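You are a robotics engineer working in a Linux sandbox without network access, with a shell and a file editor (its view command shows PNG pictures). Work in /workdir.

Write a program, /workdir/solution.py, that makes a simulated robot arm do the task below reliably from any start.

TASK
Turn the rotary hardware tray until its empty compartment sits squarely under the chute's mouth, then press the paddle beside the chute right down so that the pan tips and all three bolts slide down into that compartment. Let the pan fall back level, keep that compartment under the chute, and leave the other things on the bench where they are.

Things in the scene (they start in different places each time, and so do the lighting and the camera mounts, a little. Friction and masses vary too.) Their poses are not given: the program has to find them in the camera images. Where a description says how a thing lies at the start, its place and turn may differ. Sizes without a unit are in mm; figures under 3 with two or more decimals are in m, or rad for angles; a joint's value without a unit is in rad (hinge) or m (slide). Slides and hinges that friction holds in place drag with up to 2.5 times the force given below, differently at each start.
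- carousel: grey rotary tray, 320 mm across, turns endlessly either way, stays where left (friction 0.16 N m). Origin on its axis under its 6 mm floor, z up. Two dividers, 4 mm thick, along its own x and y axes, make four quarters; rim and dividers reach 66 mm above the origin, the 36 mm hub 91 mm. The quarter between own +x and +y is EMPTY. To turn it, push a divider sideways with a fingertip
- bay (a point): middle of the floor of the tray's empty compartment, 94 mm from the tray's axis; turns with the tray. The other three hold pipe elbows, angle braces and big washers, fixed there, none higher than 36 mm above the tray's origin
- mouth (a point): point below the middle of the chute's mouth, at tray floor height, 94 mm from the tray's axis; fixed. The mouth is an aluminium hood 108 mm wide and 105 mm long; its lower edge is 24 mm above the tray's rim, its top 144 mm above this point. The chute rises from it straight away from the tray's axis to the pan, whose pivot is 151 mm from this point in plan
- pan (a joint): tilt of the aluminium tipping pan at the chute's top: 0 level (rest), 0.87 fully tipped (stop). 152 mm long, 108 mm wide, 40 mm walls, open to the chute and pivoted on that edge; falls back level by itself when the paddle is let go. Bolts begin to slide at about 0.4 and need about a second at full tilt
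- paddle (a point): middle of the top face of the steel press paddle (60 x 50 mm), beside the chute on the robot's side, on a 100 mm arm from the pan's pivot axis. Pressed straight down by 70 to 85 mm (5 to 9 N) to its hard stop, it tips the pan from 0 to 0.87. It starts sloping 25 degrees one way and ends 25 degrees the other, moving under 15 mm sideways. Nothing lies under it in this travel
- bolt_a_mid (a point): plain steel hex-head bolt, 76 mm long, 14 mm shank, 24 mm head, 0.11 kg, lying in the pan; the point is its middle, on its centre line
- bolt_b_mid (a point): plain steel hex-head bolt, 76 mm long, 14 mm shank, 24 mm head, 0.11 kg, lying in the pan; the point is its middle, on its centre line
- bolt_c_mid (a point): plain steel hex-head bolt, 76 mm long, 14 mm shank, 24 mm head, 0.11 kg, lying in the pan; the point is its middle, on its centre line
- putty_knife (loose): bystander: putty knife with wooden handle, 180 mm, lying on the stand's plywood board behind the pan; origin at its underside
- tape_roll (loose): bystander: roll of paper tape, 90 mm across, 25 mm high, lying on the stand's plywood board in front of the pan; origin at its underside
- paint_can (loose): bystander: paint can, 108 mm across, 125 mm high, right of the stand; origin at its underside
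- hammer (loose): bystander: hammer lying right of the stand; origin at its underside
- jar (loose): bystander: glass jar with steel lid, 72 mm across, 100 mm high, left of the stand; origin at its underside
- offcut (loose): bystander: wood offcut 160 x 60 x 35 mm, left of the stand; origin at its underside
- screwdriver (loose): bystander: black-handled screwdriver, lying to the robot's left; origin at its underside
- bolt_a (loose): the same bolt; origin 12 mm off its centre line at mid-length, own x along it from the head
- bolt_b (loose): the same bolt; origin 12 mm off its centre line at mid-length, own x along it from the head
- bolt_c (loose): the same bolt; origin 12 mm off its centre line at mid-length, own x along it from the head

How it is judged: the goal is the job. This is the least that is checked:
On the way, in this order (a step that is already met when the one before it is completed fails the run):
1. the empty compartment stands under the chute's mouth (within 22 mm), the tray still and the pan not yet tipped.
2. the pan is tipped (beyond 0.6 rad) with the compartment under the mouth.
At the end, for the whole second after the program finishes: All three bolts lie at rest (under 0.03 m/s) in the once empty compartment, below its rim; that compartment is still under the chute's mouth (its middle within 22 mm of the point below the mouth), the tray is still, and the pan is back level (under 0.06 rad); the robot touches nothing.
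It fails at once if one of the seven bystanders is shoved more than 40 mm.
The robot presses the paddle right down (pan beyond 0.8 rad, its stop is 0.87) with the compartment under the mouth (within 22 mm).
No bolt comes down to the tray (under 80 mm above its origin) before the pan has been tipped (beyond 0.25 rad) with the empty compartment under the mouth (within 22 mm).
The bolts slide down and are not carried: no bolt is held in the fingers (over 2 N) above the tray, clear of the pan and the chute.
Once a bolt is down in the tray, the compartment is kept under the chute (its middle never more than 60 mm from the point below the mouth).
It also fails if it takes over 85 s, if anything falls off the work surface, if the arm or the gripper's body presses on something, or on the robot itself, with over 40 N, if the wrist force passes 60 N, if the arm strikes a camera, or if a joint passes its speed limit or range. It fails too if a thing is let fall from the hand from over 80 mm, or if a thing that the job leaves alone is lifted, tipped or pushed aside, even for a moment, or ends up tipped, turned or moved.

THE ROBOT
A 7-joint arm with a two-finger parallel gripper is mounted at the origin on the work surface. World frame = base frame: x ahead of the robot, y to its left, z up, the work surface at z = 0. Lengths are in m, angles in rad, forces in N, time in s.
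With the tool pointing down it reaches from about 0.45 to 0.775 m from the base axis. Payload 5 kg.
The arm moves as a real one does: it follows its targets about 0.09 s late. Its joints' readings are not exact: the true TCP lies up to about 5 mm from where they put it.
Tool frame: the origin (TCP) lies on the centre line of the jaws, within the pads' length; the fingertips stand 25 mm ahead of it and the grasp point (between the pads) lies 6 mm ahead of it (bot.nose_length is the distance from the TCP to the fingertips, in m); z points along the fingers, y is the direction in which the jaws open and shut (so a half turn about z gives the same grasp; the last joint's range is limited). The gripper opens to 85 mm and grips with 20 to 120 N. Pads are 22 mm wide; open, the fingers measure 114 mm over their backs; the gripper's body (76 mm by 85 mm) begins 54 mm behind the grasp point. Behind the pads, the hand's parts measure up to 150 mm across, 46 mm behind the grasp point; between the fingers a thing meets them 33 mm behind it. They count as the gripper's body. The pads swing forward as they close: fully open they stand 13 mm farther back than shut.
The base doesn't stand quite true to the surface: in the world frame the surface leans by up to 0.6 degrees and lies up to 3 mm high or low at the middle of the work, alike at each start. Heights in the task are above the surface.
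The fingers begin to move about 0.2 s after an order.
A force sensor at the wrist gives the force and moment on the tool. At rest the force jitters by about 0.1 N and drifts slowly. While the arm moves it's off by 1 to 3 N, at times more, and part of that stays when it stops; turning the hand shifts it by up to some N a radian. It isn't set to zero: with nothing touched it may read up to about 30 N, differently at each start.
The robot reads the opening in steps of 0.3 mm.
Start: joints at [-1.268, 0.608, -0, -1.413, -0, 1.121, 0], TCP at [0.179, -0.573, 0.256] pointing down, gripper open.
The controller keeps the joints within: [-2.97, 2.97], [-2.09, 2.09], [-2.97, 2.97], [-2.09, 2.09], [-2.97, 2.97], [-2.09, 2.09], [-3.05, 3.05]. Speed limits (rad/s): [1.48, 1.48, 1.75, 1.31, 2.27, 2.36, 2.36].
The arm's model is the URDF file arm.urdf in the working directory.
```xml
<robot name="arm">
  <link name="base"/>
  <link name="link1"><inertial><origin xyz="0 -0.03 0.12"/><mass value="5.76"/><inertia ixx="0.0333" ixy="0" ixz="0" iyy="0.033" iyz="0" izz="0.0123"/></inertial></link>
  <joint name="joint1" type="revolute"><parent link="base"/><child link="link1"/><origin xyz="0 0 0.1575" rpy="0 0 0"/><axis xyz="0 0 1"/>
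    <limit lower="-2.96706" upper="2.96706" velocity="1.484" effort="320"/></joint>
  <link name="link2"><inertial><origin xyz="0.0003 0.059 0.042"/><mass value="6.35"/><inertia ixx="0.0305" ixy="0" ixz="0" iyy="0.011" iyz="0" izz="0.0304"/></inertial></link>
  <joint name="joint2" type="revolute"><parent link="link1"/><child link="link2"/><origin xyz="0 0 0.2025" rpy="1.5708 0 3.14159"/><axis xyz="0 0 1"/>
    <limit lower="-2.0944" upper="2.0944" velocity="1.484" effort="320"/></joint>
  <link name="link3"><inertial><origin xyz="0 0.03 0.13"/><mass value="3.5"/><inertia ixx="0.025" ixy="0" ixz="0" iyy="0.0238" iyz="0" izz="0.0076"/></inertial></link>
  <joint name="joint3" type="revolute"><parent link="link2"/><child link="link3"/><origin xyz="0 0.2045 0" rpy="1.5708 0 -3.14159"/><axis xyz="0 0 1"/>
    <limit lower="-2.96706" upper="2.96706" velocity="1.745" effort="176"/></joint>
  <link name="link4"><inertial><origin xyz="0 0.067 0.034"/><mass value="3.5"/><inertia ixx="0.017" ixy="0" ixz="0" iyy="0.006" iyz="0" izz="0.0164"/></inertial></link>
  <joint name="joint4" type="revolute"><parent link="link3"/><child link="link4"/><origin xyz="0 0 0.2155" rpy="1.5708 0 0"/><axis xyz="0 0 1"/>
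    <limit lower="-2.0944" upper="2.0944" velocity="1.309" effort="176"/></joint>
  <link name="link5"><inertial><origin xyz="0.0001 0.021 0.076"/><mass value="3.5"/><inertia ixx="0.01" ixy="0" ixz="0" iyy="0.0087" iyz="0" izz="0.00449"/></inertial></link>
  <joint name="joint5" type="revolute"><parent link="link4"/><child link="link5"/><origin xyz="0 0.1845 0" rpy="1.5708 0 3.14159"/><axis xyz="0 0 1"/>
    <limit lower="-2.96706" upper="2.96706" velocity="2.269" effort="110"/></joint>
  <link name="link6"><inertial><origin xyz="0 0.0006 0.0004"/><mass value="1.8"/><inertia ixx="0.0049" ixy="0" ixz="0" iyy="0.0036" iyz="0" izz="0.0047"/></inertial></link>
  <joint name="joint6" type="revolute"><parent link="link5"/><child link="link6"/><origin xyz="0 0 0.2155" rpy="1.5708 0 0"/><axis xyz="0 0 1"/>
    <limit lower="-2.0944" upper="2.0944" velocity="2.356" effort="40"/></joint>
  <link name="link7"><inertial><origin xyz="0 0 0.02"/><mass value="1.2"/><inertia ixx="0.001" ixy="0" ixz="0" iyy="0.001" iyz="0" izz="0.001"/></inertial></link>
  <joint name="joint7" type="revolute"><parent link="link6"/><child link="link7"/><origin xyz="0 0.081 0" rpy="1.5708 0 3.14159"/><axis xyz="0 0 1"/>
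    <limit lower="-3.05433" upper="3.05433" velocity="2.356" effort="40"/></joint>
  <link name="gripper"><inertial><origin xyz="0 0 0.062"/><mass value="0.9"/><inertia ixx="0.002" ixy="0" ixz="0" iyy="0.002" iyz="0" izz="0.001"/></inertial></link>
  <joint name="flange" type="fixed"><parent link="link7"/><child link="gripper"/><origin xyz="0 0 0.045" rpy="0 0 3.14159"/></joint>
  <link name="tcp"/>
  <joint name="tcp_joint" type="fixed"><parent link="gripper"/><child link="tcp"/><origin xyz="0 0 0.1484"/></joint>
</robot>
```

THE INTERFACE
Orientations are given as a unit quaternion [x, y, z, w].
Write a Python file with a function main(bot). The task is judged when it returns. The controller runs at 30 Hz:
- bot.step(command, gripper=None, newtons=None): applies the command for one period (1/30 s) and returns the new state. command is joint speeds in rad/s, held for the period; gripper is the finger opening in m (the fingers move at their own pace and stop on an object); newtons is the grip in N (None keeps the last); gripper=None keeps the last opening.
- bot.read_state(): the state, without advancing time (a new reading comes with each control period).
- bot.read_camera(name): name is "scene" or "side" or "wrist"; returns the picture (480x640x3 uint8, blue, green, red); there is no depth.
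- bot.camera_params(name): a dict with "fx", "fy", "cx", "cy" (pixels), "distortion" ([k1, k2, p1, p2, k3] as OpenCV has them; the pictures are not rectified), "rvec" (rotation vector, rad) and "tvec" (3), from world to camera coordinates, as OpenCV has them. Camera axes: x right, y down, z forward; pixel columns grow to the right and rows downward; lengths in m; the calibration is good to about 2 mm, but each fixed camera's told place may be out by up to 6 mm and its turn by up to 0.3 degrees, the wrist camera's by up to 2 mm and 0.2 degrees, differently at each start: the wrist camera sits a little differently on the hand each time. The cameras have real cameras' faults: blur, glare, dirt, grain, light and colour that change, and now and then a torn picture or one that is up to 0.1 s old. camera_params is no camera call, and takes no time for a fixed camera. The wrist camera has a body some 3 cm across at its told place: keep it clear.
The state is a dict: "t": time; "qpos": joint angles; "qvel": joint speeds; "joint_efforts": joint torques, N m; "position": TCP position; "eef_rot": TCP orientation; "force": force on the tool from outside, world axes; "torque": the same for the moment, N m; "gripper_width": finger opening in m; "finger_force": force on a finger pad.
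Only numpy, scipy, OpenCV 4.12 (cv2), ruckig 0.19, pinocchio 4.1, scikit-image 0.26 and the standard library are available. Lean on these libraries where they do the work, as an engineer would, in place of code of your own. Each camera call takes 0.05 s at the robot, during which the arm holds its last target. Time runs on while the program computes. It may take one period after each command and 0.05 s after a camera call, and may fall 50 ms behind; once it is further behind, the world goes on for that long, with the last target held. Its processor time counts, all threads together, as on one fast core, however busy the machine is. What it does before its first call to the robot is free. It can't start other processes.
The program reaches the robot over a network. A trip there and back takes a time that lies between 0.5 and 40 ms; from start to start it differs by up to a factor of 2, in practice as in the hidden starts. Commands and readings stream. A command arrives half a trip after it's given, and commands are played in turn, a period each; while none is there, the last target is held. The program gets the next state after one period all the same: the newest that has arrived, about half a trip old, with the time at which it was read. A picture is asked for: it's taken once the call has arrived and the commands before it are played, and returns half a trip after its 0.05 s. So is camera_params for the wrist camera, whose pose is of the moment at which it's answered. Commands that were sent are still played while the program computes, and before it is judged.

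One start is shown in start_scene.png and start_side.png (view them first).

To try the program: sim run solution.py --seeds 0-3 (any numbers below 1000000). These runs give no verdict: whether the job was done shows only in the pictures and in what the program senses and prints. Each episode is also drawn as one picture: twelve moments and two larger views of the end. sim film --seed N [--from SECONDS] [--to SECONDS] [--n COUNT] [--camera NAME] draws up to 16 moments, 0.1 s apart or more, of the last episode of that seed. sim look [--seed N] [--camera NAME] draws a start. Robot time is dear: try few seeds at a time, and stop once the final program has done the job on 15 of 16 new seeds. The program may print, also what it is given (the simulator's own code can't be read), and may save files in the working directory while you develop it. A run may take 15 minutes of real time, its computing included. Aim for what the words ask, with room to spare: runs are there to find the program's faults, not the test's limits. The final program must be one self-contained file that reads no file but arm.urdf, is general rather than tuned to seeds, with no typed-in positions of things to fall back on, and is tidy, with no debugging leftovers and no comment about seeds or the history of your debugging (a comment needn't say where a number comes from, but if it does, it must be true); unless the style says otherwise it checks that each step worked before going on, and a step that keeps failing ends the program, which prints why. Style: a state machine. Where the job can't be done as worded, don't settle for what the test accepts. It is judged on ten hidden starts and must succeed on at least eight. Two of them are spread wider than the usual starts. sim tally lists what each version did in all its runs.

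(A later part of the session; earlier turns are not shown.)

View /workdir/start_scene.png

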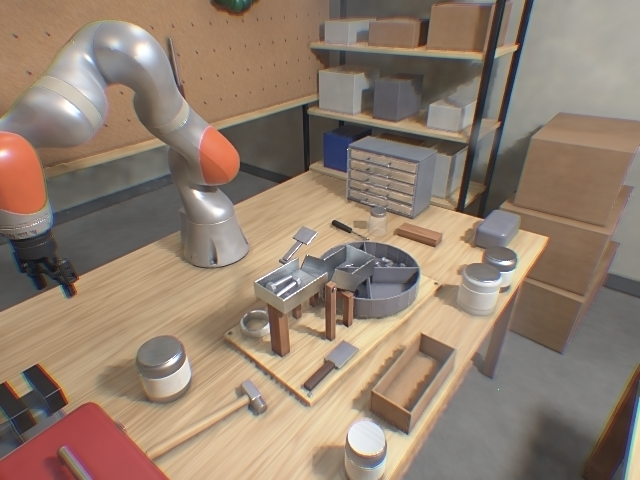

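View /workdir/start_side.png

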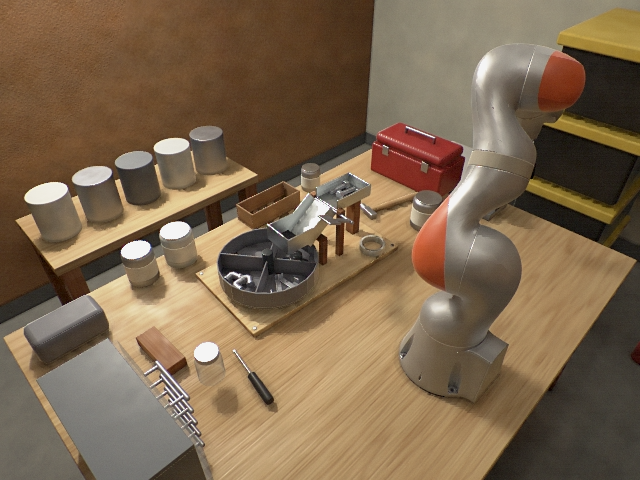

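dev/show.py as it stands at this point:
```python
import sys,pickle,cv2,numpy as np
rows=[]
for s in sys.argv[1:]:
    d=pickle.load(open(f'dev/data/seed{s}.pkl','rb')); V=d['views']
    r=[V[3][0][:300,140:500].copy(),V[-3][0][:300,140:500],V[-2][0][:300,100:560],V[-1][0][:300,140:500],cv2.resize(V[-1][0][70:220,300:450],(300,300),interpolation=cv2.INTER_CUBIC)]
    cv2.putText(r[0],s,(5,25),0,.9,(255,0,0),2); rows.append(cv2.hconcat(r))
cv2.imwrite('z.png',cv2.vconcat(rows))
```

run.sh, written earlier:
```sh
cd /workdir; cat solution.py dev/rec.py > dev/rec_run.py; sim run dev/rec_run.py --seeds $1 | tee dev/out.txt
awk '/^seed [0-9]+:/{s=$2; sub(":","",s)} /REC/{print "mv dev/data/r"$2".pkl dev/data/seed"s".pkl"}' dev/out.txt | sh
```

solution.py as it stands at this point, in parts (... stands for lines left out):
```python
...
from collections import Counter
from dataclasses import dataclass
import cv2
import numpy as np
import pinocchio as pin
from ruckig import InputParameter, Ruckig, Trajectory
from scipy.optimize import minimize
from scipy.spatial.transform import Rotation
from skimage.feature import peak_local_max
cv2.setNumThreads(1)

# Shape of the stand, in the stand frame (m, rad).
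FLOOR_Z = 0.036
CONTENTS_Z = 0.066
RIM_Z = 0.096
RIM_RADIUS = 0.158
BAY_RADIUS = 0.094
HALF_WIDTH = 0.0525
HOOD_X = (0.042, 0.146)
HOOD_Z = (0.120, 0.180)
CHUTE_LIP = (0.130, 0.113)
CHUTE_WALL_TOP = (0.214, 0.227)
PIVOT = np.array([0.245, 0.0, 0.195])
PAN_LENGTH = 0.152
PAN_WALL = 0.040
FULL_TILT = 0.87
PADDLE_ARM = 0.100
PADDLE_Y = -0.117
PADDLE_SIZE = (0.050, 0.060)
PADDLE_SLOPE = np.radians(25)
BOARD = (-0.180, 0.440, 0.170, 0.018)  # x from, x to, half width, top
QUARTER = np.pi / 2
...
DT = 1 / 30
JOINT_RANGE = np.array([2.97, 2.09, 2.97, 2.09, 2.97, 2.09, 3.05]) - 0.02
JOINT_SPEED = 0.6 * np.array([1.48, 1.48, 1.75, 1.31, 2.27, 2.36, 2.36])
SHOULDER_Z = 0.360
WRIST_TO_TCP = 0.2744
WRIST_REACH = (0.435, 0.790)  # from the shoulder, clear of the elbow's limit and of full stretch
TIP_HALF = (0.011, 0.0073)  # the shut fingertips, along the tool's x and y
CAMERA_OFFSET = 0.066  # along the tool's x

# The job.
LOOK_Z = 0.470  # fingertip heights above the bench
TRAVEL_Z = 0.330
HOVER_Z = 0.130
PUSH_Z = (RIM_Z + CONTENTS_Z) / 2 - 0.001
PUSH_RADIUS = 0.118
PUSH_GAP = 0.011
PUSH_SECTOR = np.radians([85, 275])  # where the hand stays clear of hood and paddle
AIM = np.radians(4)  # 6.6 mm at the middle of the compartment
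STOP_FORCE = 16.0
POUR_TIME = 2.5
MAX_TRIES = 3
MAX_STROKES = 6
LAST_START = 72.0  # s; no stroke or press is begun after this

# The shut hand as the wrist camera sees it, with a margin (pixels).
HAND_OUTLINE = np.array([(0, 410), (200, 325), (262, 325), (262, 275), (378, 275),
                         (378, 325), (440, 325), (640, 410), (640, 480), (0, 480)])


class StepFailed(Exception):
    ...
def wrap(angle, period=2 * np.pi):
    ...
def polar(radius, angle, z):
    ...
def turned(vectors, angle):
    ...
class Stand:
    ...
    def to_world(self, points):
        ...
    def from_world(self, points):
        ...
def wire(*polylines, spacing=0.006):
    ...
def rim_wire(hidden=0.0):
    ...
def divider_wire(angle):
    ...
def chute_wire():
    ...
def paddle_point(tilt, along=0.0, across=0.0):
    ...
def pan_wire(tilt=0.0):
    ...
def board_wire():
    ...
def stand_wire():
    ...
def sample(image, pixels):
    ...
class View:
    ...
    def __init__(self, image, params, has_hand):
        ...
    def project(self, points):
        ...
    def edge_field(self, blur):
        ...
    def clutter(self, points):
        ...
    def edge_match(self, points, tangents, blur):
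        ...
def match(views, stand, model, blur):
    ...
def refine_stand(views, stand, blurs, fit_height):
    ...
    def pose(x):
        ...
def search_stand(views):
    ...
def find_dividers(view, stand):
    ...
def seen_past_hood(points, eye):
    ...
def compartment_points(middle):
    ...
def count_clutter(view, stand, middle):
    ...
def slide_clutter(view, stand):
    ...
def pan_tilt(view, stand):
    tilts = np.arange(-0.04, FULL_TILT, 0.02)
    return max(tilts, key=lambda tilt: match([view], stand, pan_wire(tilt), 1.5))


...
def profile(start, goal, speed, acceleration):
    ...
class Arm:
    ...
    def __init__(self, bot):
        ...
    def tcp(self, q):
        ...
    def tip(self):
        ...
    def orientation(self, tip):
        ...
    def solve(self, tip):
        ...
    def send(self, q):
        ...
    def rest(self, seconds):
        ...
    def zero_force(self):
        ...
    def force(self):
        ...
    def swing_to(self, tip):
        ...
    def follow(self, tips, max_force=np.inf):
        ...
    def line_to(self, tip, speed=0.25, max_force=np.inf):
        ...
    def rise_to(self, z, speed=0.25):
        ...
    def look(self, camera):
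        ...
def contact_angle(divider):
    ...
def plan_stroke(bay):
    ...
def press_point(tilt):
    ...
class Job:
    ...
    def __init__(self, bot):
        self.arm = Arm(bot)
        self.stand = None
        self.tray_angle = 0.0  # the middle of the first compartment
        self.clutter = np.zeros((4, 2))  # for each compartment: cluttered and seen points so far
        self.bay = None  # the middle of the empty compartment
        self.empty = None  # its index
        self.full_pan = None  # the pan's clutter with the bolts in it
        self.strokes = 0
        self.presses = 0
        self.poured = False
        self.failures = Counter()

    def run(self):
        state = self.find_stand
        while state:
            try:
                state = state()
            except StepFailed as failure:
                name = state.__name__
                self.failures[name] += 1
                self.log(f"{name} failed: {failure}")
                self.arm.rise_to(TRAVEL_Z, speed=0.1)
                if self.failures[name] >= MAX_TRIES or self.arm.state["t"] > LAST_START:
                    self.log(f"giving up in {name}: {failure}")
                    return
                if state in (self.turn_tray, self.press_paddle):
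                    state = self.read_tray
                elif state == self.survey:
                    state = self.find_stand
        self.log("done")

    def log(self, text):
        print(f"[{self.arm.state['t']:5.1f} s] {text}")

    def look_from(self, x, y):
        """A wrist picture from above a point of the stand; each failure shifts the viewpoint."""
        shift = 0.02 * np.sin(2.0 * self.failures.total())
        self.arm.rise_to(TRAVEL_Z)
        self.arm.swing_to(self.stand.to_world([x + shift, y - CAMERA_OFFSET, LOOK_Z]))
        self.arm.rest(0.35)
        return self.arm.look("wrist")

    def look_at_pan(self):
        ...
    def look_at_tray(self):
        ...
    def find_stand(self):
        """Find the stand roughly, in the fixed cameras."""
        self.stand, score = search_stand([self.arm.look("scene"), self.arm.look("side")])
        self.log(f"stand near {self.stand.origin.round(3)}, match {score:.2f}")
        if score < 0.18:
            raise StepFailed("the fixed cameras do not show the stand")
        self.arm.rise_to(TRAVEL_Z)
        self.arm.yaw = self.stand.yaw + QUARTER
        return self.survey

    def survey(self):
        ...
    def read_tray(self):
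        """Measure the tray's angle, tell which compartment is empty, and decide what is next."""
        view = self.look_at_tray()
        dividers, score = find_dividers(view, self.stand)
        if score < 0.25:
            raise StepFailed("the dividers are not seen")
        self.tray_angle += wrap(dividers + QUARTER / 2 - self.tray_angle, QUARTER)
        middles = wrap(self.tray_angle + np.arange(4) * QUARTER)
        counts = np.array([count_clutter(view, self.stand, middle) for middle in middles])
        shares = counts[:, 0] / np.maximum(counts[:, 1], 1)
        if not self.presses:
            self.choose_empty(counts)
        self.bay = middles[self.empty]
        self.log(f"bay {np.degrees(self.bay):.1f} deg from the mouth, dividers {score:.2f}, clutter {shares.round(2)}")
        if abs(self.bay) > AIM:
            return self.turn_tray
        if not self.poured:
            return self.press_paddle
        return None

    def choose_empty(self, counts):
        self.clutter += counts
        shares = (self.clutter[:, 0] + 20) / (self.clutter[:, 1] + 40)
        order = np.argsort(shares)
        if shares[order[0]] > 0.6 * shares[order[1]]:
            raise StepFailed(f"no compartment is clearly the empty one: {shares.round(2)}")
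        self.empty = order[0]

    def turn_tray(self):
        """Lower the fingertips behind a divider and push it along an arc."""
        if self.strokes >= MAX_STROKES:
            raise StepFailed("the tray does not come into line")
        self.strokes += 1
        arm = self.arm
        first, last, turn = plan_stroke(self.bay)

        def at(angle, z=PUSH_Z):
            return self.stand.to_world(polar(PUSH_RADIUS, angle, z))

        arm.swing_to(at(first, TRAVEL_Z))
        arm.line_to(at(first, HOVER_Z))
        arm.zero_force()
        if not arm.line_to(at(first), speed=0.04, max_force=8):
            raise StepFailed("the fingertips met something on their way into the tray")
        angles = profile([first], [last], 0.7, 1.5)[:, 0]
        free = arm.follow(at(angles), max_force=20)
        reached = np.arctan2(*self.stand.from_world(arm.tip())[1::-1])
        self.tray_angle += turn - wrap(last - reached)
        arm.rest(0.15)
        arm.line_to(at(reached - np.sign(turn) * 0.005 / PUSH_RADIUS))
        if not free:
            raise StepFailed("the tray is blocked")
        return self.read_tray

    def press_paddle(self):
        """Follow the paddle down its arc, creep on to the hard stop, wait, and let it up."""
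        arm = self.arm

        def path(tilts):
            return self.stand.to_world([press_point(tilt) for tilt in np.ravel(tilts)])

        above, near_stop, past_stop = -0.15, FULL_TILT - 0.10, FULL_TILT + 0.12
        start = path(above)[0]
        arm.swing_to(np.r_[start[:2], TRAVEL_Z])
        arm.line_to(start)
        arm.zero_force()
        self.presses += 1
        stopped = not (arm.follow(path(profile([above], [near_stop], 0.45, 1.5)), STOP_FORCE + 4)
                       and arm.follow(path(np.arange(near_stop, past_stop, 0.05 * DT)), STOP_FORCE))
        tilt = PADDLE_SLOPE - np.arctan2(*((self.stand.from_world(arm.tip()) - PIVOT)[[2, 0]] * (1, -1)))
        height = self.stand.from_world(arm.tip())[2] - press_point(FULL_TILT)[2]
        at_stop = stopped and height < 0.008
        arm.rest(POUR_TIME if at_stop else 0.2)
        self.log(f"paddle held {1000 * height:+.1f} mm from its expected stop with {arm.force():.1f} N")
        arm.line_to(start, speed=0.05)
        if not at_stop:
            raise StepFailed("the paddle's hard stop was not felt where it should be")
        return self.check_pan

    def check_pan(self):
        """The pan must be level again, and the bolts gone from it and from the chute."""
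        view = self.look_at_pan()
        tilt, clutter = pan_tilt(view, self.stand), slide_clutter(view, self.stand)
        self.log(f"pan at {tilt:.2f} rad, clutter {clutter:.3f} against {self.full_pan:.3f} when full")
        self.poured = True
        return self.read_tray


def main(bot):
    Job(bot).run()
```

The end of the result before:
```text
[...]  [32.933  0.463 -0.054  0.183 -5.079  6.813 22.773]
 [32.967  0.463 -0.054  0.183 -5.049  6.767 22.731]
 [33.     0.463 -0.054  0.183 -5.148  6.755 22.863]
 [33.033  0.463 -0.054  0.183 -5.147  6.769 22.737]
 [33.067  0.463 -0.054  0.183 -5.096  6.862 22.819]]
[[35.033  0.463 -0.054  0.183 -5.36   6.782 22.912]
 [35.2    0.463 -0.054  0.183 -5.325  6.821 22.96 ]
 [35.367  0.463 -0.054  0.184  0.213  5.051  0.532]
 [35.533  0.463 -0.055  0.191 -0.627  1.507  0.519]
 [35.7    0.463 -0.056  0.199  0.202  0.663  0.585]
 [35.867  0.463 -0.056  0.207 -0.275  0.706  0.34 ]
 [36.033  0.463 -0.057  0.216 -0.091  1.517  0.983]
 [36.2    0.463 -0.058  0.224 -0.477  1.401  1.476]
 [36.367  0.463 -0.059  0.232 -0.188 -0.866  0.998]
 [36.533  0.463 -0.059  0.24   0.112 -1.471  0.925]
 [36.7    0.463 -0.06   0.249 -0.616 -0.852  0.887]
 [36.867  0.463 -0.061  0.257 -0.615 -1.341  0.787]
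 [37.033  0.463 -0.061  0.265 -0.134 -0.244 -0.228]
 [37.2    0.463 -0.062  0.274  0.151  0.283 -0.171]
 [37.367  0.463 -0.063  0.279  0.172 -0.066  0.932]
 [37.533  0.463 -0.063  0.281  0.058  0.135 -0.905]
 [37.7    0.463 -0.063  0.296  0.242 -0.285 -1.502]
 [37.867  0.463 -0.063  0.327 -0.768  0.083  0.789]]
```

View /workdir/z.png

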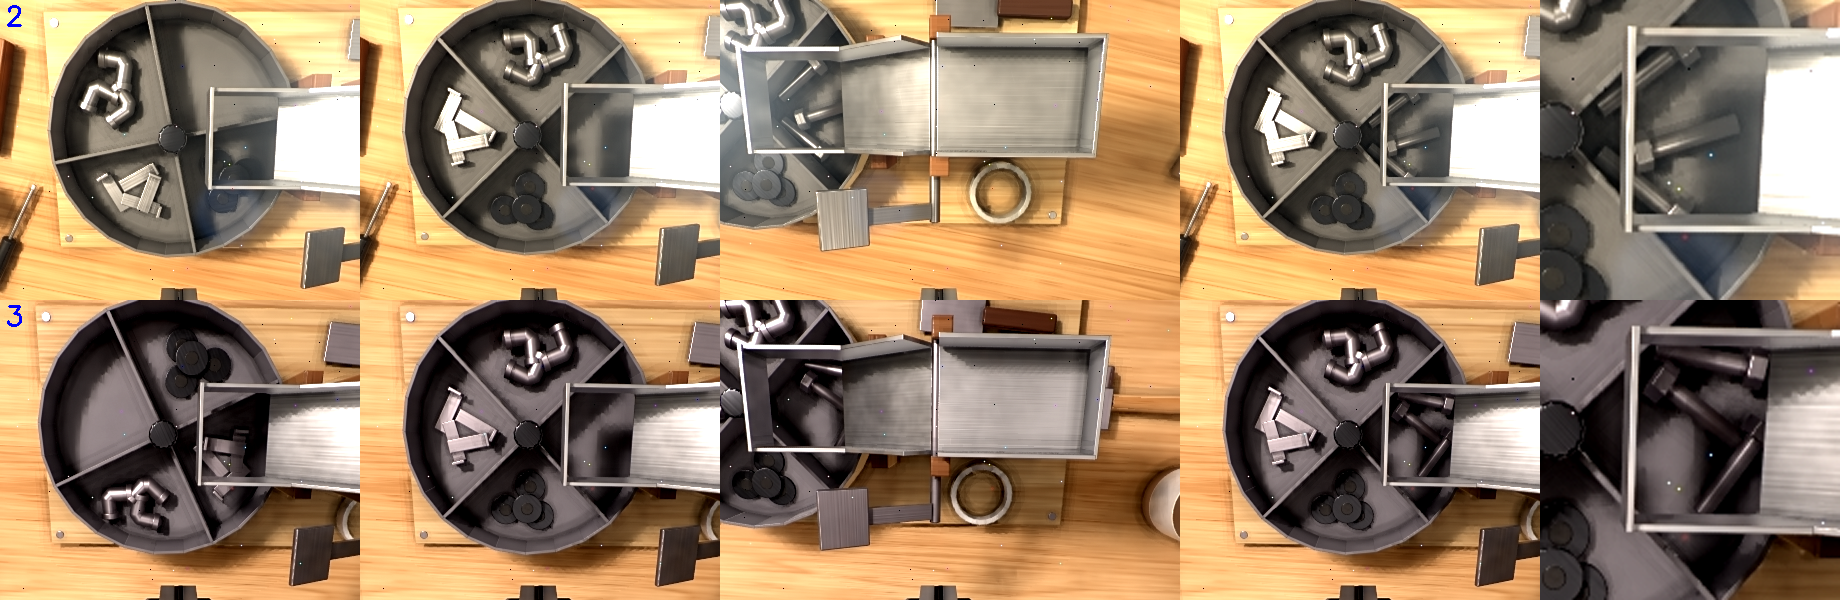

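```bash
cd /workdir; python3 - <<'E'
s=open('solution.py').read()
def rep(a,b):
    global s
    assert s.count(a)==1,a
    s=s.replace(a,b)
rep("BAY_RADIUS = 0.094\n","")
rep("PUSH_GAP = 0.011","PUSH_GAP = 0.014")
rep("STOP_FORCE = 16.0","STOP_FORCE = 13.0")
rep("LAST_START = 72.0  # s; no stroke or press is begun after this","LAST_START = 69.0  # s; leaves time to finish the longest state")
a=s.index("    def run(self):");b=s.index("    def log(self")
s=s[:a]+'''    def run(self):
        retry_from = {self.survey: self.find_stand, self.turn_tray: self.read_tray,
                      self.press_paddle: self.read_tray, self.check_pan: self.read_tray}
        state = self.find_stand
        while state:
            name = state.__name__
            if self.arm.state["t"] > LAST_START:
                return self.log(f"giving up: no time is left for {name}")
            try:
                state = state()
            except StepFailed as failure:
                self.failures[name] += 1
                self.log(f"{name} failed: {failure}")
                self.arm.rise_to(TRAVEL_Z)
                if self.failures[name] >= MAX_TRIES:
                    return self.log(f"giving up: {name} failed {MAX_TRIES} times")
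                state = retry_from.get(state, state)
        return self.log("done")

'''+s[b:]
rep('''        if not self.poured:
            return self.press_paddle
        return None
''','''        if not self.presses:
            self.bare_bay = shares[self.empty]
        if not self.poured:
            return self.press_paddle
        if shares[self.empty] < self.bare_bay + 0.03:
            raise StepFailed("the bolts are not seen in the compartment")
        return None
''')
rep('''        self.strokes = 0
''','''        self.bare_bay = None  # the empty compartment's clutter under the hood
        self.strokes = 0
''')
a=s.index("    def choose_empty");b=s.index("    def turn_tray")
s=s[:a]+'''    def choose_empty(self, counts):
        """The plain compartment that is followed, anticlockwise, by the elbows and the braces.

        The flat washers in the last one can look nearly as plain as the floor, so they do not count.
        """
        self.clutter += counts
        shares = (self.clutter[:, 0] + 20) / (self.clutter[:, 1] + 50)
        scores = (np.roll(shares, -1) + np.roll(shares, -2)) / 2 - shares
        second, best = np.argsort(scores)[-2:]
        if scores[best] < scores[second] + 0.08:
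            raise StepFailed(f"no compartment is clearly the empty one: {shares.round(2)}")
        self.empty = best

'''+s[b:]
rep('''        if not free:
''','''        arm.rise_to(TRAVEL_Z)
        if not free:
''')
rep("FULL_TILT - 0.10, FULL_TILT + 0.12","FULL_TILT - 0.16, FULL_TILT + 0.12")
rep("STOP_FORCE + 4)","STOP_FORCE + 5)")
rep('''        tilt = PADDLE_SLOPE - np.arctan2(*((self.stand.from_world(arm.tip()) - PIVOT)[[2, 0]] * (1, -1)))
''','')
rep("height < 0.008","height < 0.010")
rep('''        self.poured = True
''','''        if tilt > 0.055:
            raise StepFailed("the pan is not level")
        if clutter > 0.2 * self.full_pan + 0.005:
            raise StepFailed("a bolt seems to be left in the pan or the chute")
        self.poured = True
''')
rep("np.arange(-0.04, FULL_TILT, 0.02)","np.arange(-0.04, FULL_TILT, 0.01)")
rep("def main(bot):\n","def main(bot):\n    np.set_printoptions(suppress=True)\n")
open('solution.py','w').write(s)
E
sh dev/run.sh 0-1; sh dev/run.sh 4-7; python3 dev/show.py 0 1 4 5 6 7
```

View /workdir/z.png

```text
seed 0: ran (33.96 s, 0.76 s of it while the program computed)
  peaks (forces smoothed over 0.04 s; joint_speed as a share of its limit): {'wrist_N': 20.83, 'joint_speed': 0.6}
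  printed:
    REC 202236
    [  0.0 s] stand near [0.526 0.174 0.   ], match 0.38
    [  5.2 s] stand at [5.360e-01 1.666e-01 3.000e-04], yaw -79.0, match 0.37
    [  6.2 s] bay -81.0 deg from the mouth, dividers 0.77, clutter [0.59 0.42 0.4  0.  ]
    [ 16.4 s] bay 1.5 deg from the mouth, dividers 0.73, clutter [0.52 0.36 0.31 0.02]
    [ 26.5 s] paddle held +1.4 mm from its expected stop with 20.6 N
    [ 30.8 s] pan at 0.01 rad, clutter 0.000 against 0.066 when full
    [ 32.4 s] bay 1.5 deg from the mouth, dividers 0.73, clutter [0.52 0.37 0.29 0.37]
    [ 32.4 s] done
seed 1: ran (33.67 s, 0.72 s of it while the program computed)
  peaks (forces smoothed over 0.04 s; joint_speed as a share of its limit): {'wrist_N': 20.69, 'joint_speed': 0.6}
  printed:
    REC 202238
    [  0.0 s] stand near [0.507 0.208 0.   ], match 0.30
    [  5.2 s] stand at [ 0.5084  0.213  -0.0024], yaw -76.8, match 0.58
    [  6.2 s] bay -87.5 deg from the mouth, dividers 0.66, clutter [0.9  0.66 0.57 0.1 ]
    [ 16.5 s] bay 0.5 deg from the mouth, dividers 0.67, clutter [0.66 0.68 0.66 0.15]
    [ 26.3 s] paddle held +2.5 mm from its expected stop with 20.8 N
    [ 30.6 s] pan at 0.00 rad, clutter 0.006 against 0.222 when full
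    [ 32.1 s] bay 0.5 deg from the mouth, dividers 0.67, clutter [0.65 0.68 0.66 0.87]
    [ 32.1 s] done
seed 0 drawn, picture: /workdir/pics/film_9_0.png
seed 1 drawn, picture: /workdir/pics/film_9_1.png
2 run
seed 4: ran (34.36 s, 0.72 s of it while the program computed)
  peaks (forces smoothed over 0.04 s; joint_speed as a share of its limit): {'wrist_N': 23.24, 'joint_speed': 0.6}
  printed:
    REC 253818
    [  0.0 s] stand near [0.563 0.185 0.   ], match 0.34
    [  5.2 s] stand at [ 0.5709  0.1799 -0.0021], yaw -99.8, match 0.46
    [  6.2 s] bay 107.0 deg from the mouth, dividers 0.62, clutter [0.5  0.   0.5  0.66]
    [ 17.1 s] bay -0.5 deg from the mouth, dividers 0.62, clutter [0.28 0.02 0.55 0.48]
    [ 27.1 s] paddle held +2.6 mm from its expected stop with 23.1 N
    [ 31.3 s] pan at 0.01 rad, clutter 0.000 against 0.094 when full
    [ 32.8 s] bay -1.0 deg from the mouth, dividers 0.65, clutter [0.28 0.31 0.55 0.47]
    [ 32.8 s] done
seed 5: ran (33.63 s, 0.72 s of it while the program computed)
  peaks (forces smoothed over 0.04 s; joint_speed as a share of its limit): {'wrist_N': 22.09, 'joint_speed': 0.6}
  printed:
    REC 253761
    [  0.0 s] stand near [0.529 0.131 0.   ], match 0.43
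    [  5.0 s] stand at [ 0.5344  0.1316 -0.0026], yaw -80.5, match 0.57
    [  6.0 s] bay -102.0 deg from the mouth, dividers 0.78, clutter [0.73 0.65 0.63 0.06]
    [ 16.8 s] bay 0.5 deg from the mouth, dividers 0.72, clutter [0.74 0.73 0.75 0.31]
    [ 26.3 s] paddle held +3.7 mm from its expected stop with 22.1 N
    [ 30.5 s] pan at 0.02 rad, clutter 0.000 against 0.205 when full
    [ 32.1 s] bay 0.5 deg from the mouth, dividers 0.73, clutter [0.74 0.72 0.76 0.65]
    [ 32.1 s] done
seed 6: ran (44.37 s, 0.81 s of it while the program computed)
  peaks (forces smoothed over 0.04 s; joint_speed as a share of its limit): {'wrist_N': 20.81, 'joint_speed': 0.6}
  printed:
    REC 253754
    [  0.0 s] stand near [0.586 0.123 0.   ], match 0.32
    [  5.1 s] stand at [0.5843 0.122  0.0024], yaw -104.1, match 0.45
    [  6.0 s] bay -158.0 deg from the mouth, dividers 0.58, clutter [0.47 0.15 0.   0.46]
    [ 17.4 s] bay -31.5 deg from the mouth, dividers 0.58, clutter [0.41 0.06 0.02 0.48]
    [ 26.2 s] bay 1.0 deg from the mouth, dividers 0.54, clutter [0.42 0.11 0.01 0.47]
    [ 37.0 s] paddle held -0.8 mm from its expected stop with 20.8 N
    [ 41.3 s] pan at 0.05 rad, clutter 0.000 against 0.115 when full
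    [ 42.8 s] bay 1.0 deg from the mouth, dividers 0.57, clutter [0.46 0.11 0.25 0.51]
    [ 42.8 s] done
seed 7: ran (44.21 s, 0.82 s of it while the program computed)
  peaks (forces smoothed over 0.04 s; joint_speed as a share of its limit): {'wrist_N': 20.34, 'joint_speed': 0.6}
  printed:
    REC 253845
    [  0.0 s] stand near [0.582 0.216 0.   ], match 0.42
    [  5.2 s] stand at [ 5.828e-01  2.120e-01 -5.000e-04], yaw -96.9, match 0.54
    [  6.2 s] bay -161.5 deg from the mouth, dividers 0.79, clutter [0.59 0.47 0.   0.69]
    [ 17.8 s] bay -30.5 deg from the mouth, dividers 0.76, clutter [0.54 0.33 0.09 0.64]
    [ 26.6 s] bay 2.0 deg from the mouth, dividers 0.68, clutter [0.57 0.44 0.09 0.67]
    [ 37.0 s] paddle held +1.2 mm from its expected stop with 20.2 N
    [ 41.2 s] pan at 0.01 rad, clutter 0.000 against 0.198 when full
    [ 42.7 s] bay 2.0 deg from the mouth, dividers 0.70, clutter [0.58 0.45 0.63 0.68]
    [ 42.7 s] done
seed 4 drawn, picture: /workdir/pics/film_13_4.png
seed 5 drawn, picture: /workdir/pics/film_13_5.png
seed 6 drawn, picture: /workdir/pics/film_13_6.png
seed 7 drawn, picture: /workdir/pics/film_13_7.png
4 run
```

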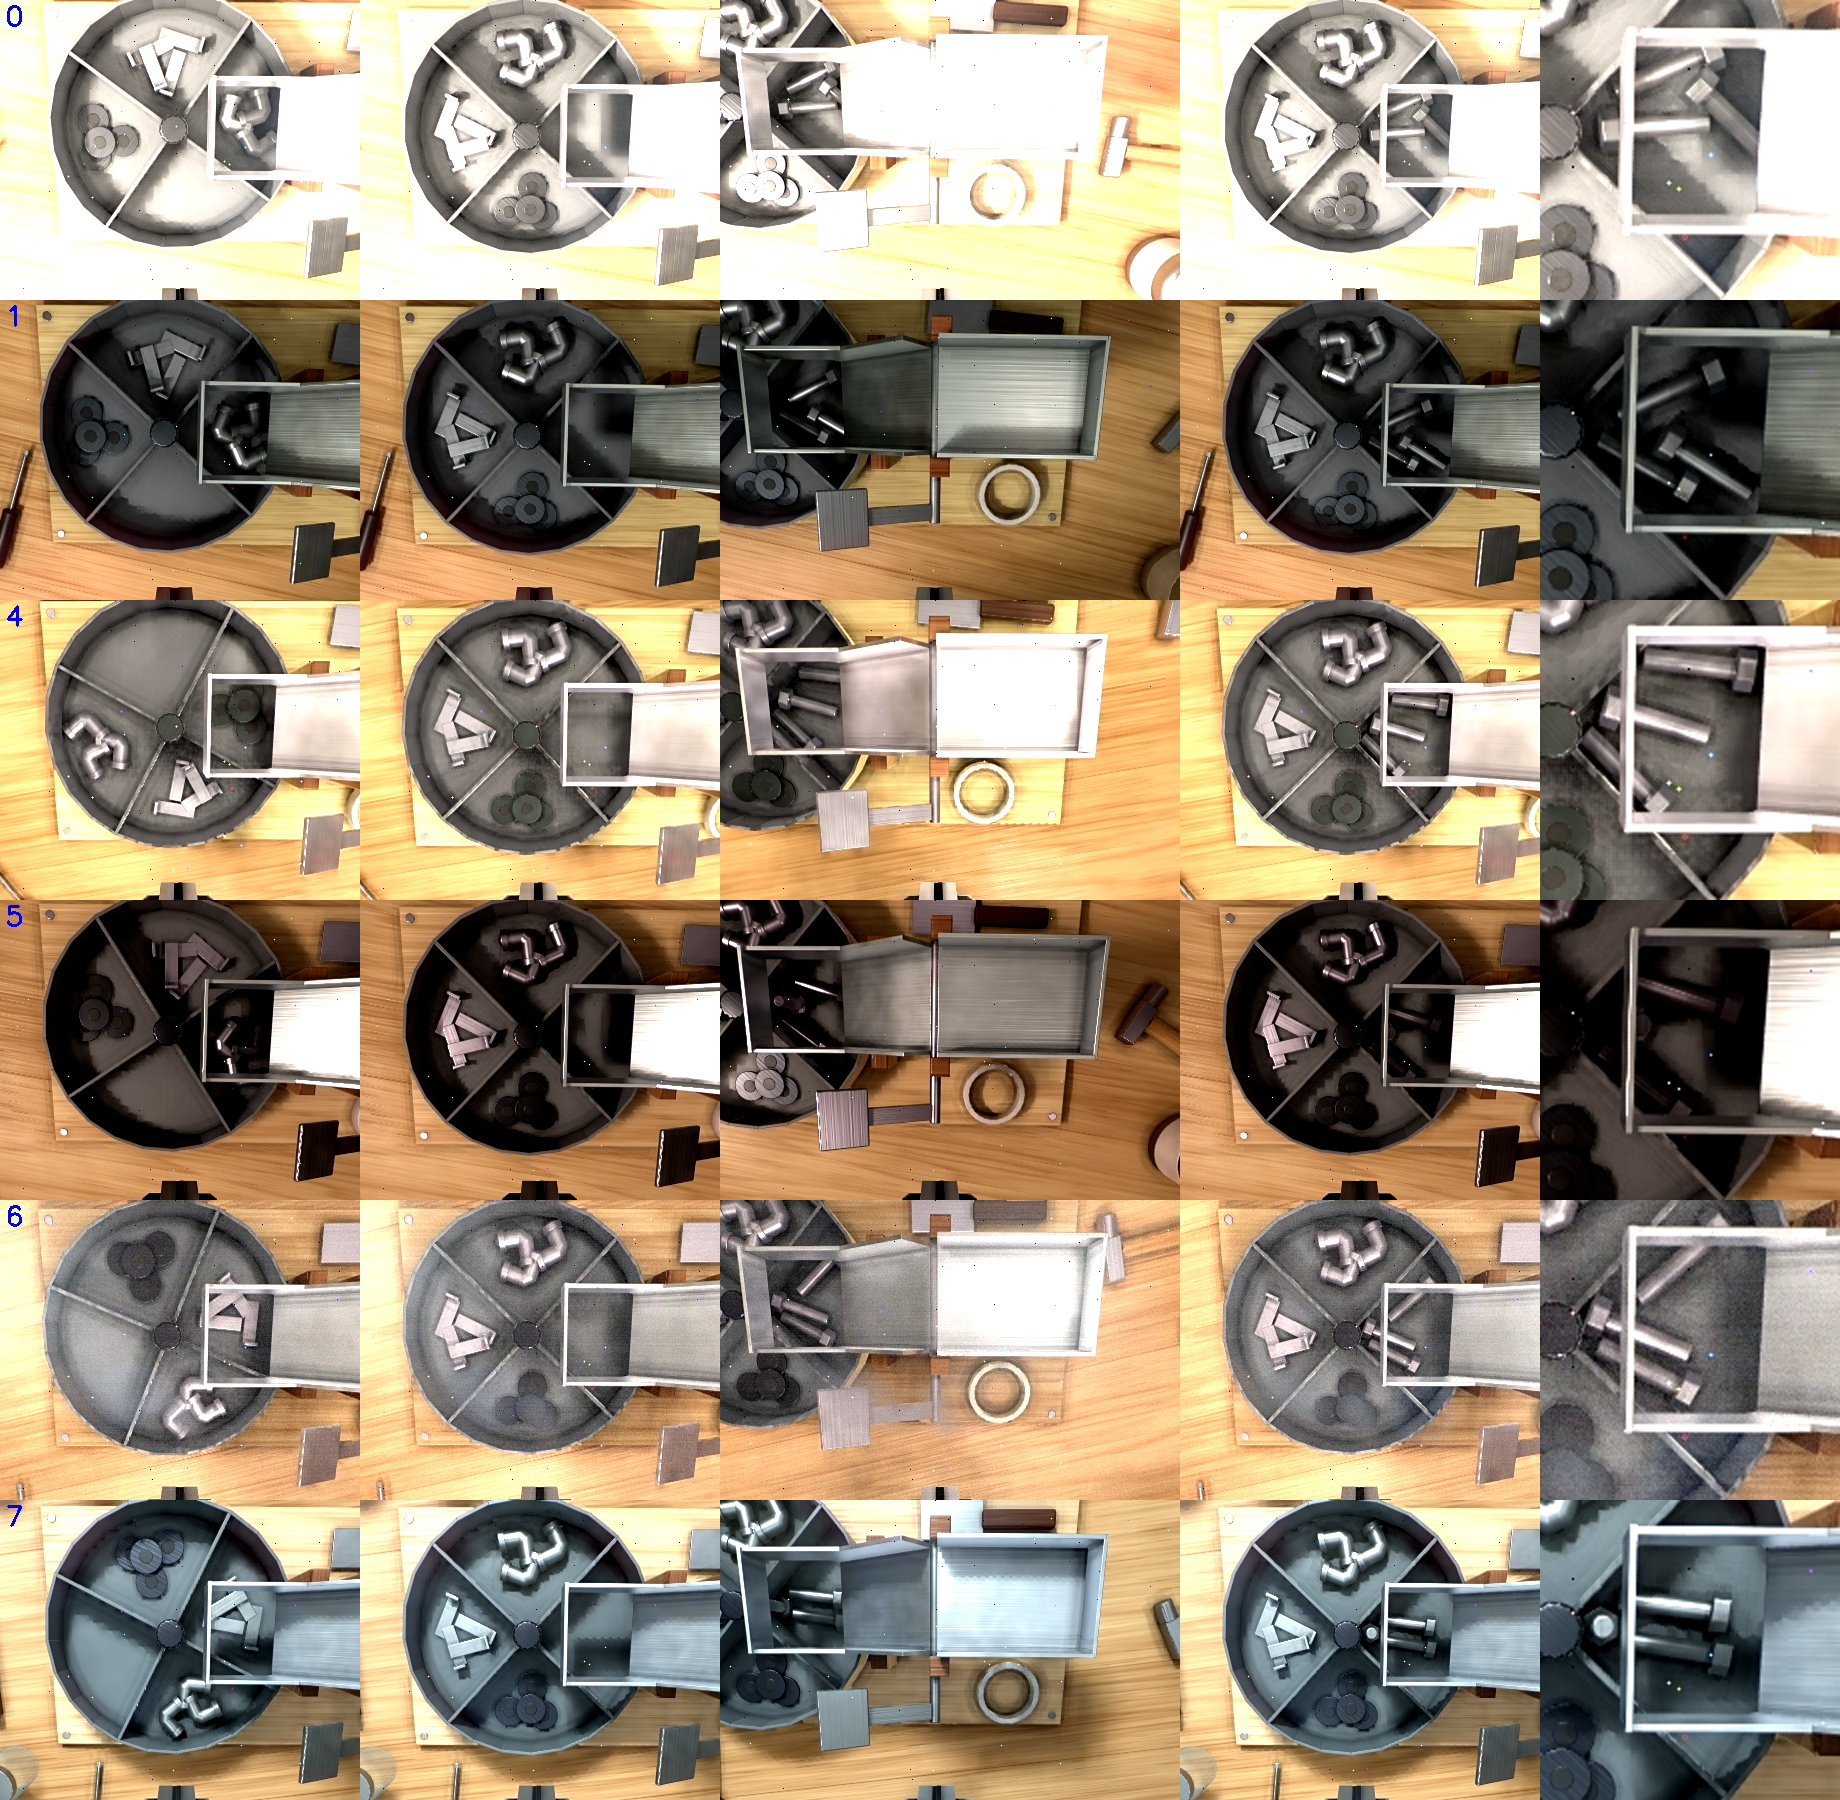

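```bash
cd /workdir; python3 -c "
import pickle,cv2,numpy as np
rows=[]
for s in (5,7):
    d=pickle.load(open(f'dev/data/seed{s}.pkl','rb'));V=d['views']
    g=lambda im:cv2.resize((255*(im/255.)**.45).astype(np.uint8),None,fx=4,fy=4,interpolation=cv2.INTER_CUBIC)
    rows.append(cv2.hconcat([g(V[-1][0][70:200,280:450]),g(V[-2][0][40:170,90:260])]))
    L=d['log'];i=np.argmax(L[:,0]>(18 if s==5 else 28.5));print(np.c_[L[i:i+130:4,0],L[i:i+130:4,3],L[i:i+130:4,6]-L[i,6]].round(3).T)
cv2.imwrite('z.png',cv2.vconcat(rows))"; sim film --seed 7 --from 31.2 --to 32.7 --n 16 --camera wrist
```

View /workdir/z.png

```text
[[18.025 18.158 18.292 18.425 18.558 18.692 18.825 18.958 19.092 19.225
  19.358 19.492 19.625 19.758 19.892 20.025 20.158 20.292 20.425 20.558
  20.692 20.825 20.958 21.092 21.225 21.358 21.492 21.625 21.758 21.892
  22.025 22.158 22.292]
 [ 0.355  0.355  0.348  0.327  0.301  0.283  0.278  0.278  0.278  0.277
   0.276  0.272  0.267  0.261  0.255  0.249  0.242  0.236  0.23   0.223
   0.217  0.211  0.206  0.2    0.196  0.193  0.192  0.192  0.192  0.191
   0.19   0.19   0.189]
 [ 0.     0.799  1.455  1.16  -1.87  -1.823 -0.366  0.027  0.027  0.114
   0.263 -0.046 -0.277  7.361  7.116  7.628  6.791  5.404  3.968  3.097
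   1.687  1.617  2.633  1.897  1.297  1.178  1.176  1.243  1.17   1.08
   1.056  0.919  0.892]]
[[28.525 28.658 28.792 28.925 29.058 29.192 29.325 29.458 29.592 29.725
  29.858 29.992 30.125 30.258 30.392 30.525 30.658 30.792 30.925 31.058
  31.192 31.325 31.458 31.592 31.725 31.858 31.992 32.125 32.258 32.392
  32.525 32.658 32.792]
 [ 0.321  0.296  0.282  0.28   0.28   0.28   0.279  0.277  0.273  0.267
   0.261  0.255  0.249  0.243  0.237  0.23   0.224  0.218  0.212  0.206
   0.201  0.197  0.195  0.195  0.194  0.194  0.193  0.192  0.192  0.191
   0.191  0.19   0.19 ]
 [ 0.    -2.681 -1.614 -0.143 -0.039 -0.07   0.27   0.61   0.047 -0.31
   6.279  6.273  5.439  5.848  4.743  4.276  2.831  2.002  1.821  1.885
   1.196  1.019  0.839  0.978  1.039  1.008  0.984  1.171  1.007  1.01
   0.674  1.083  0.827]]
picture: /workdir/pics/part_0_7.png
```

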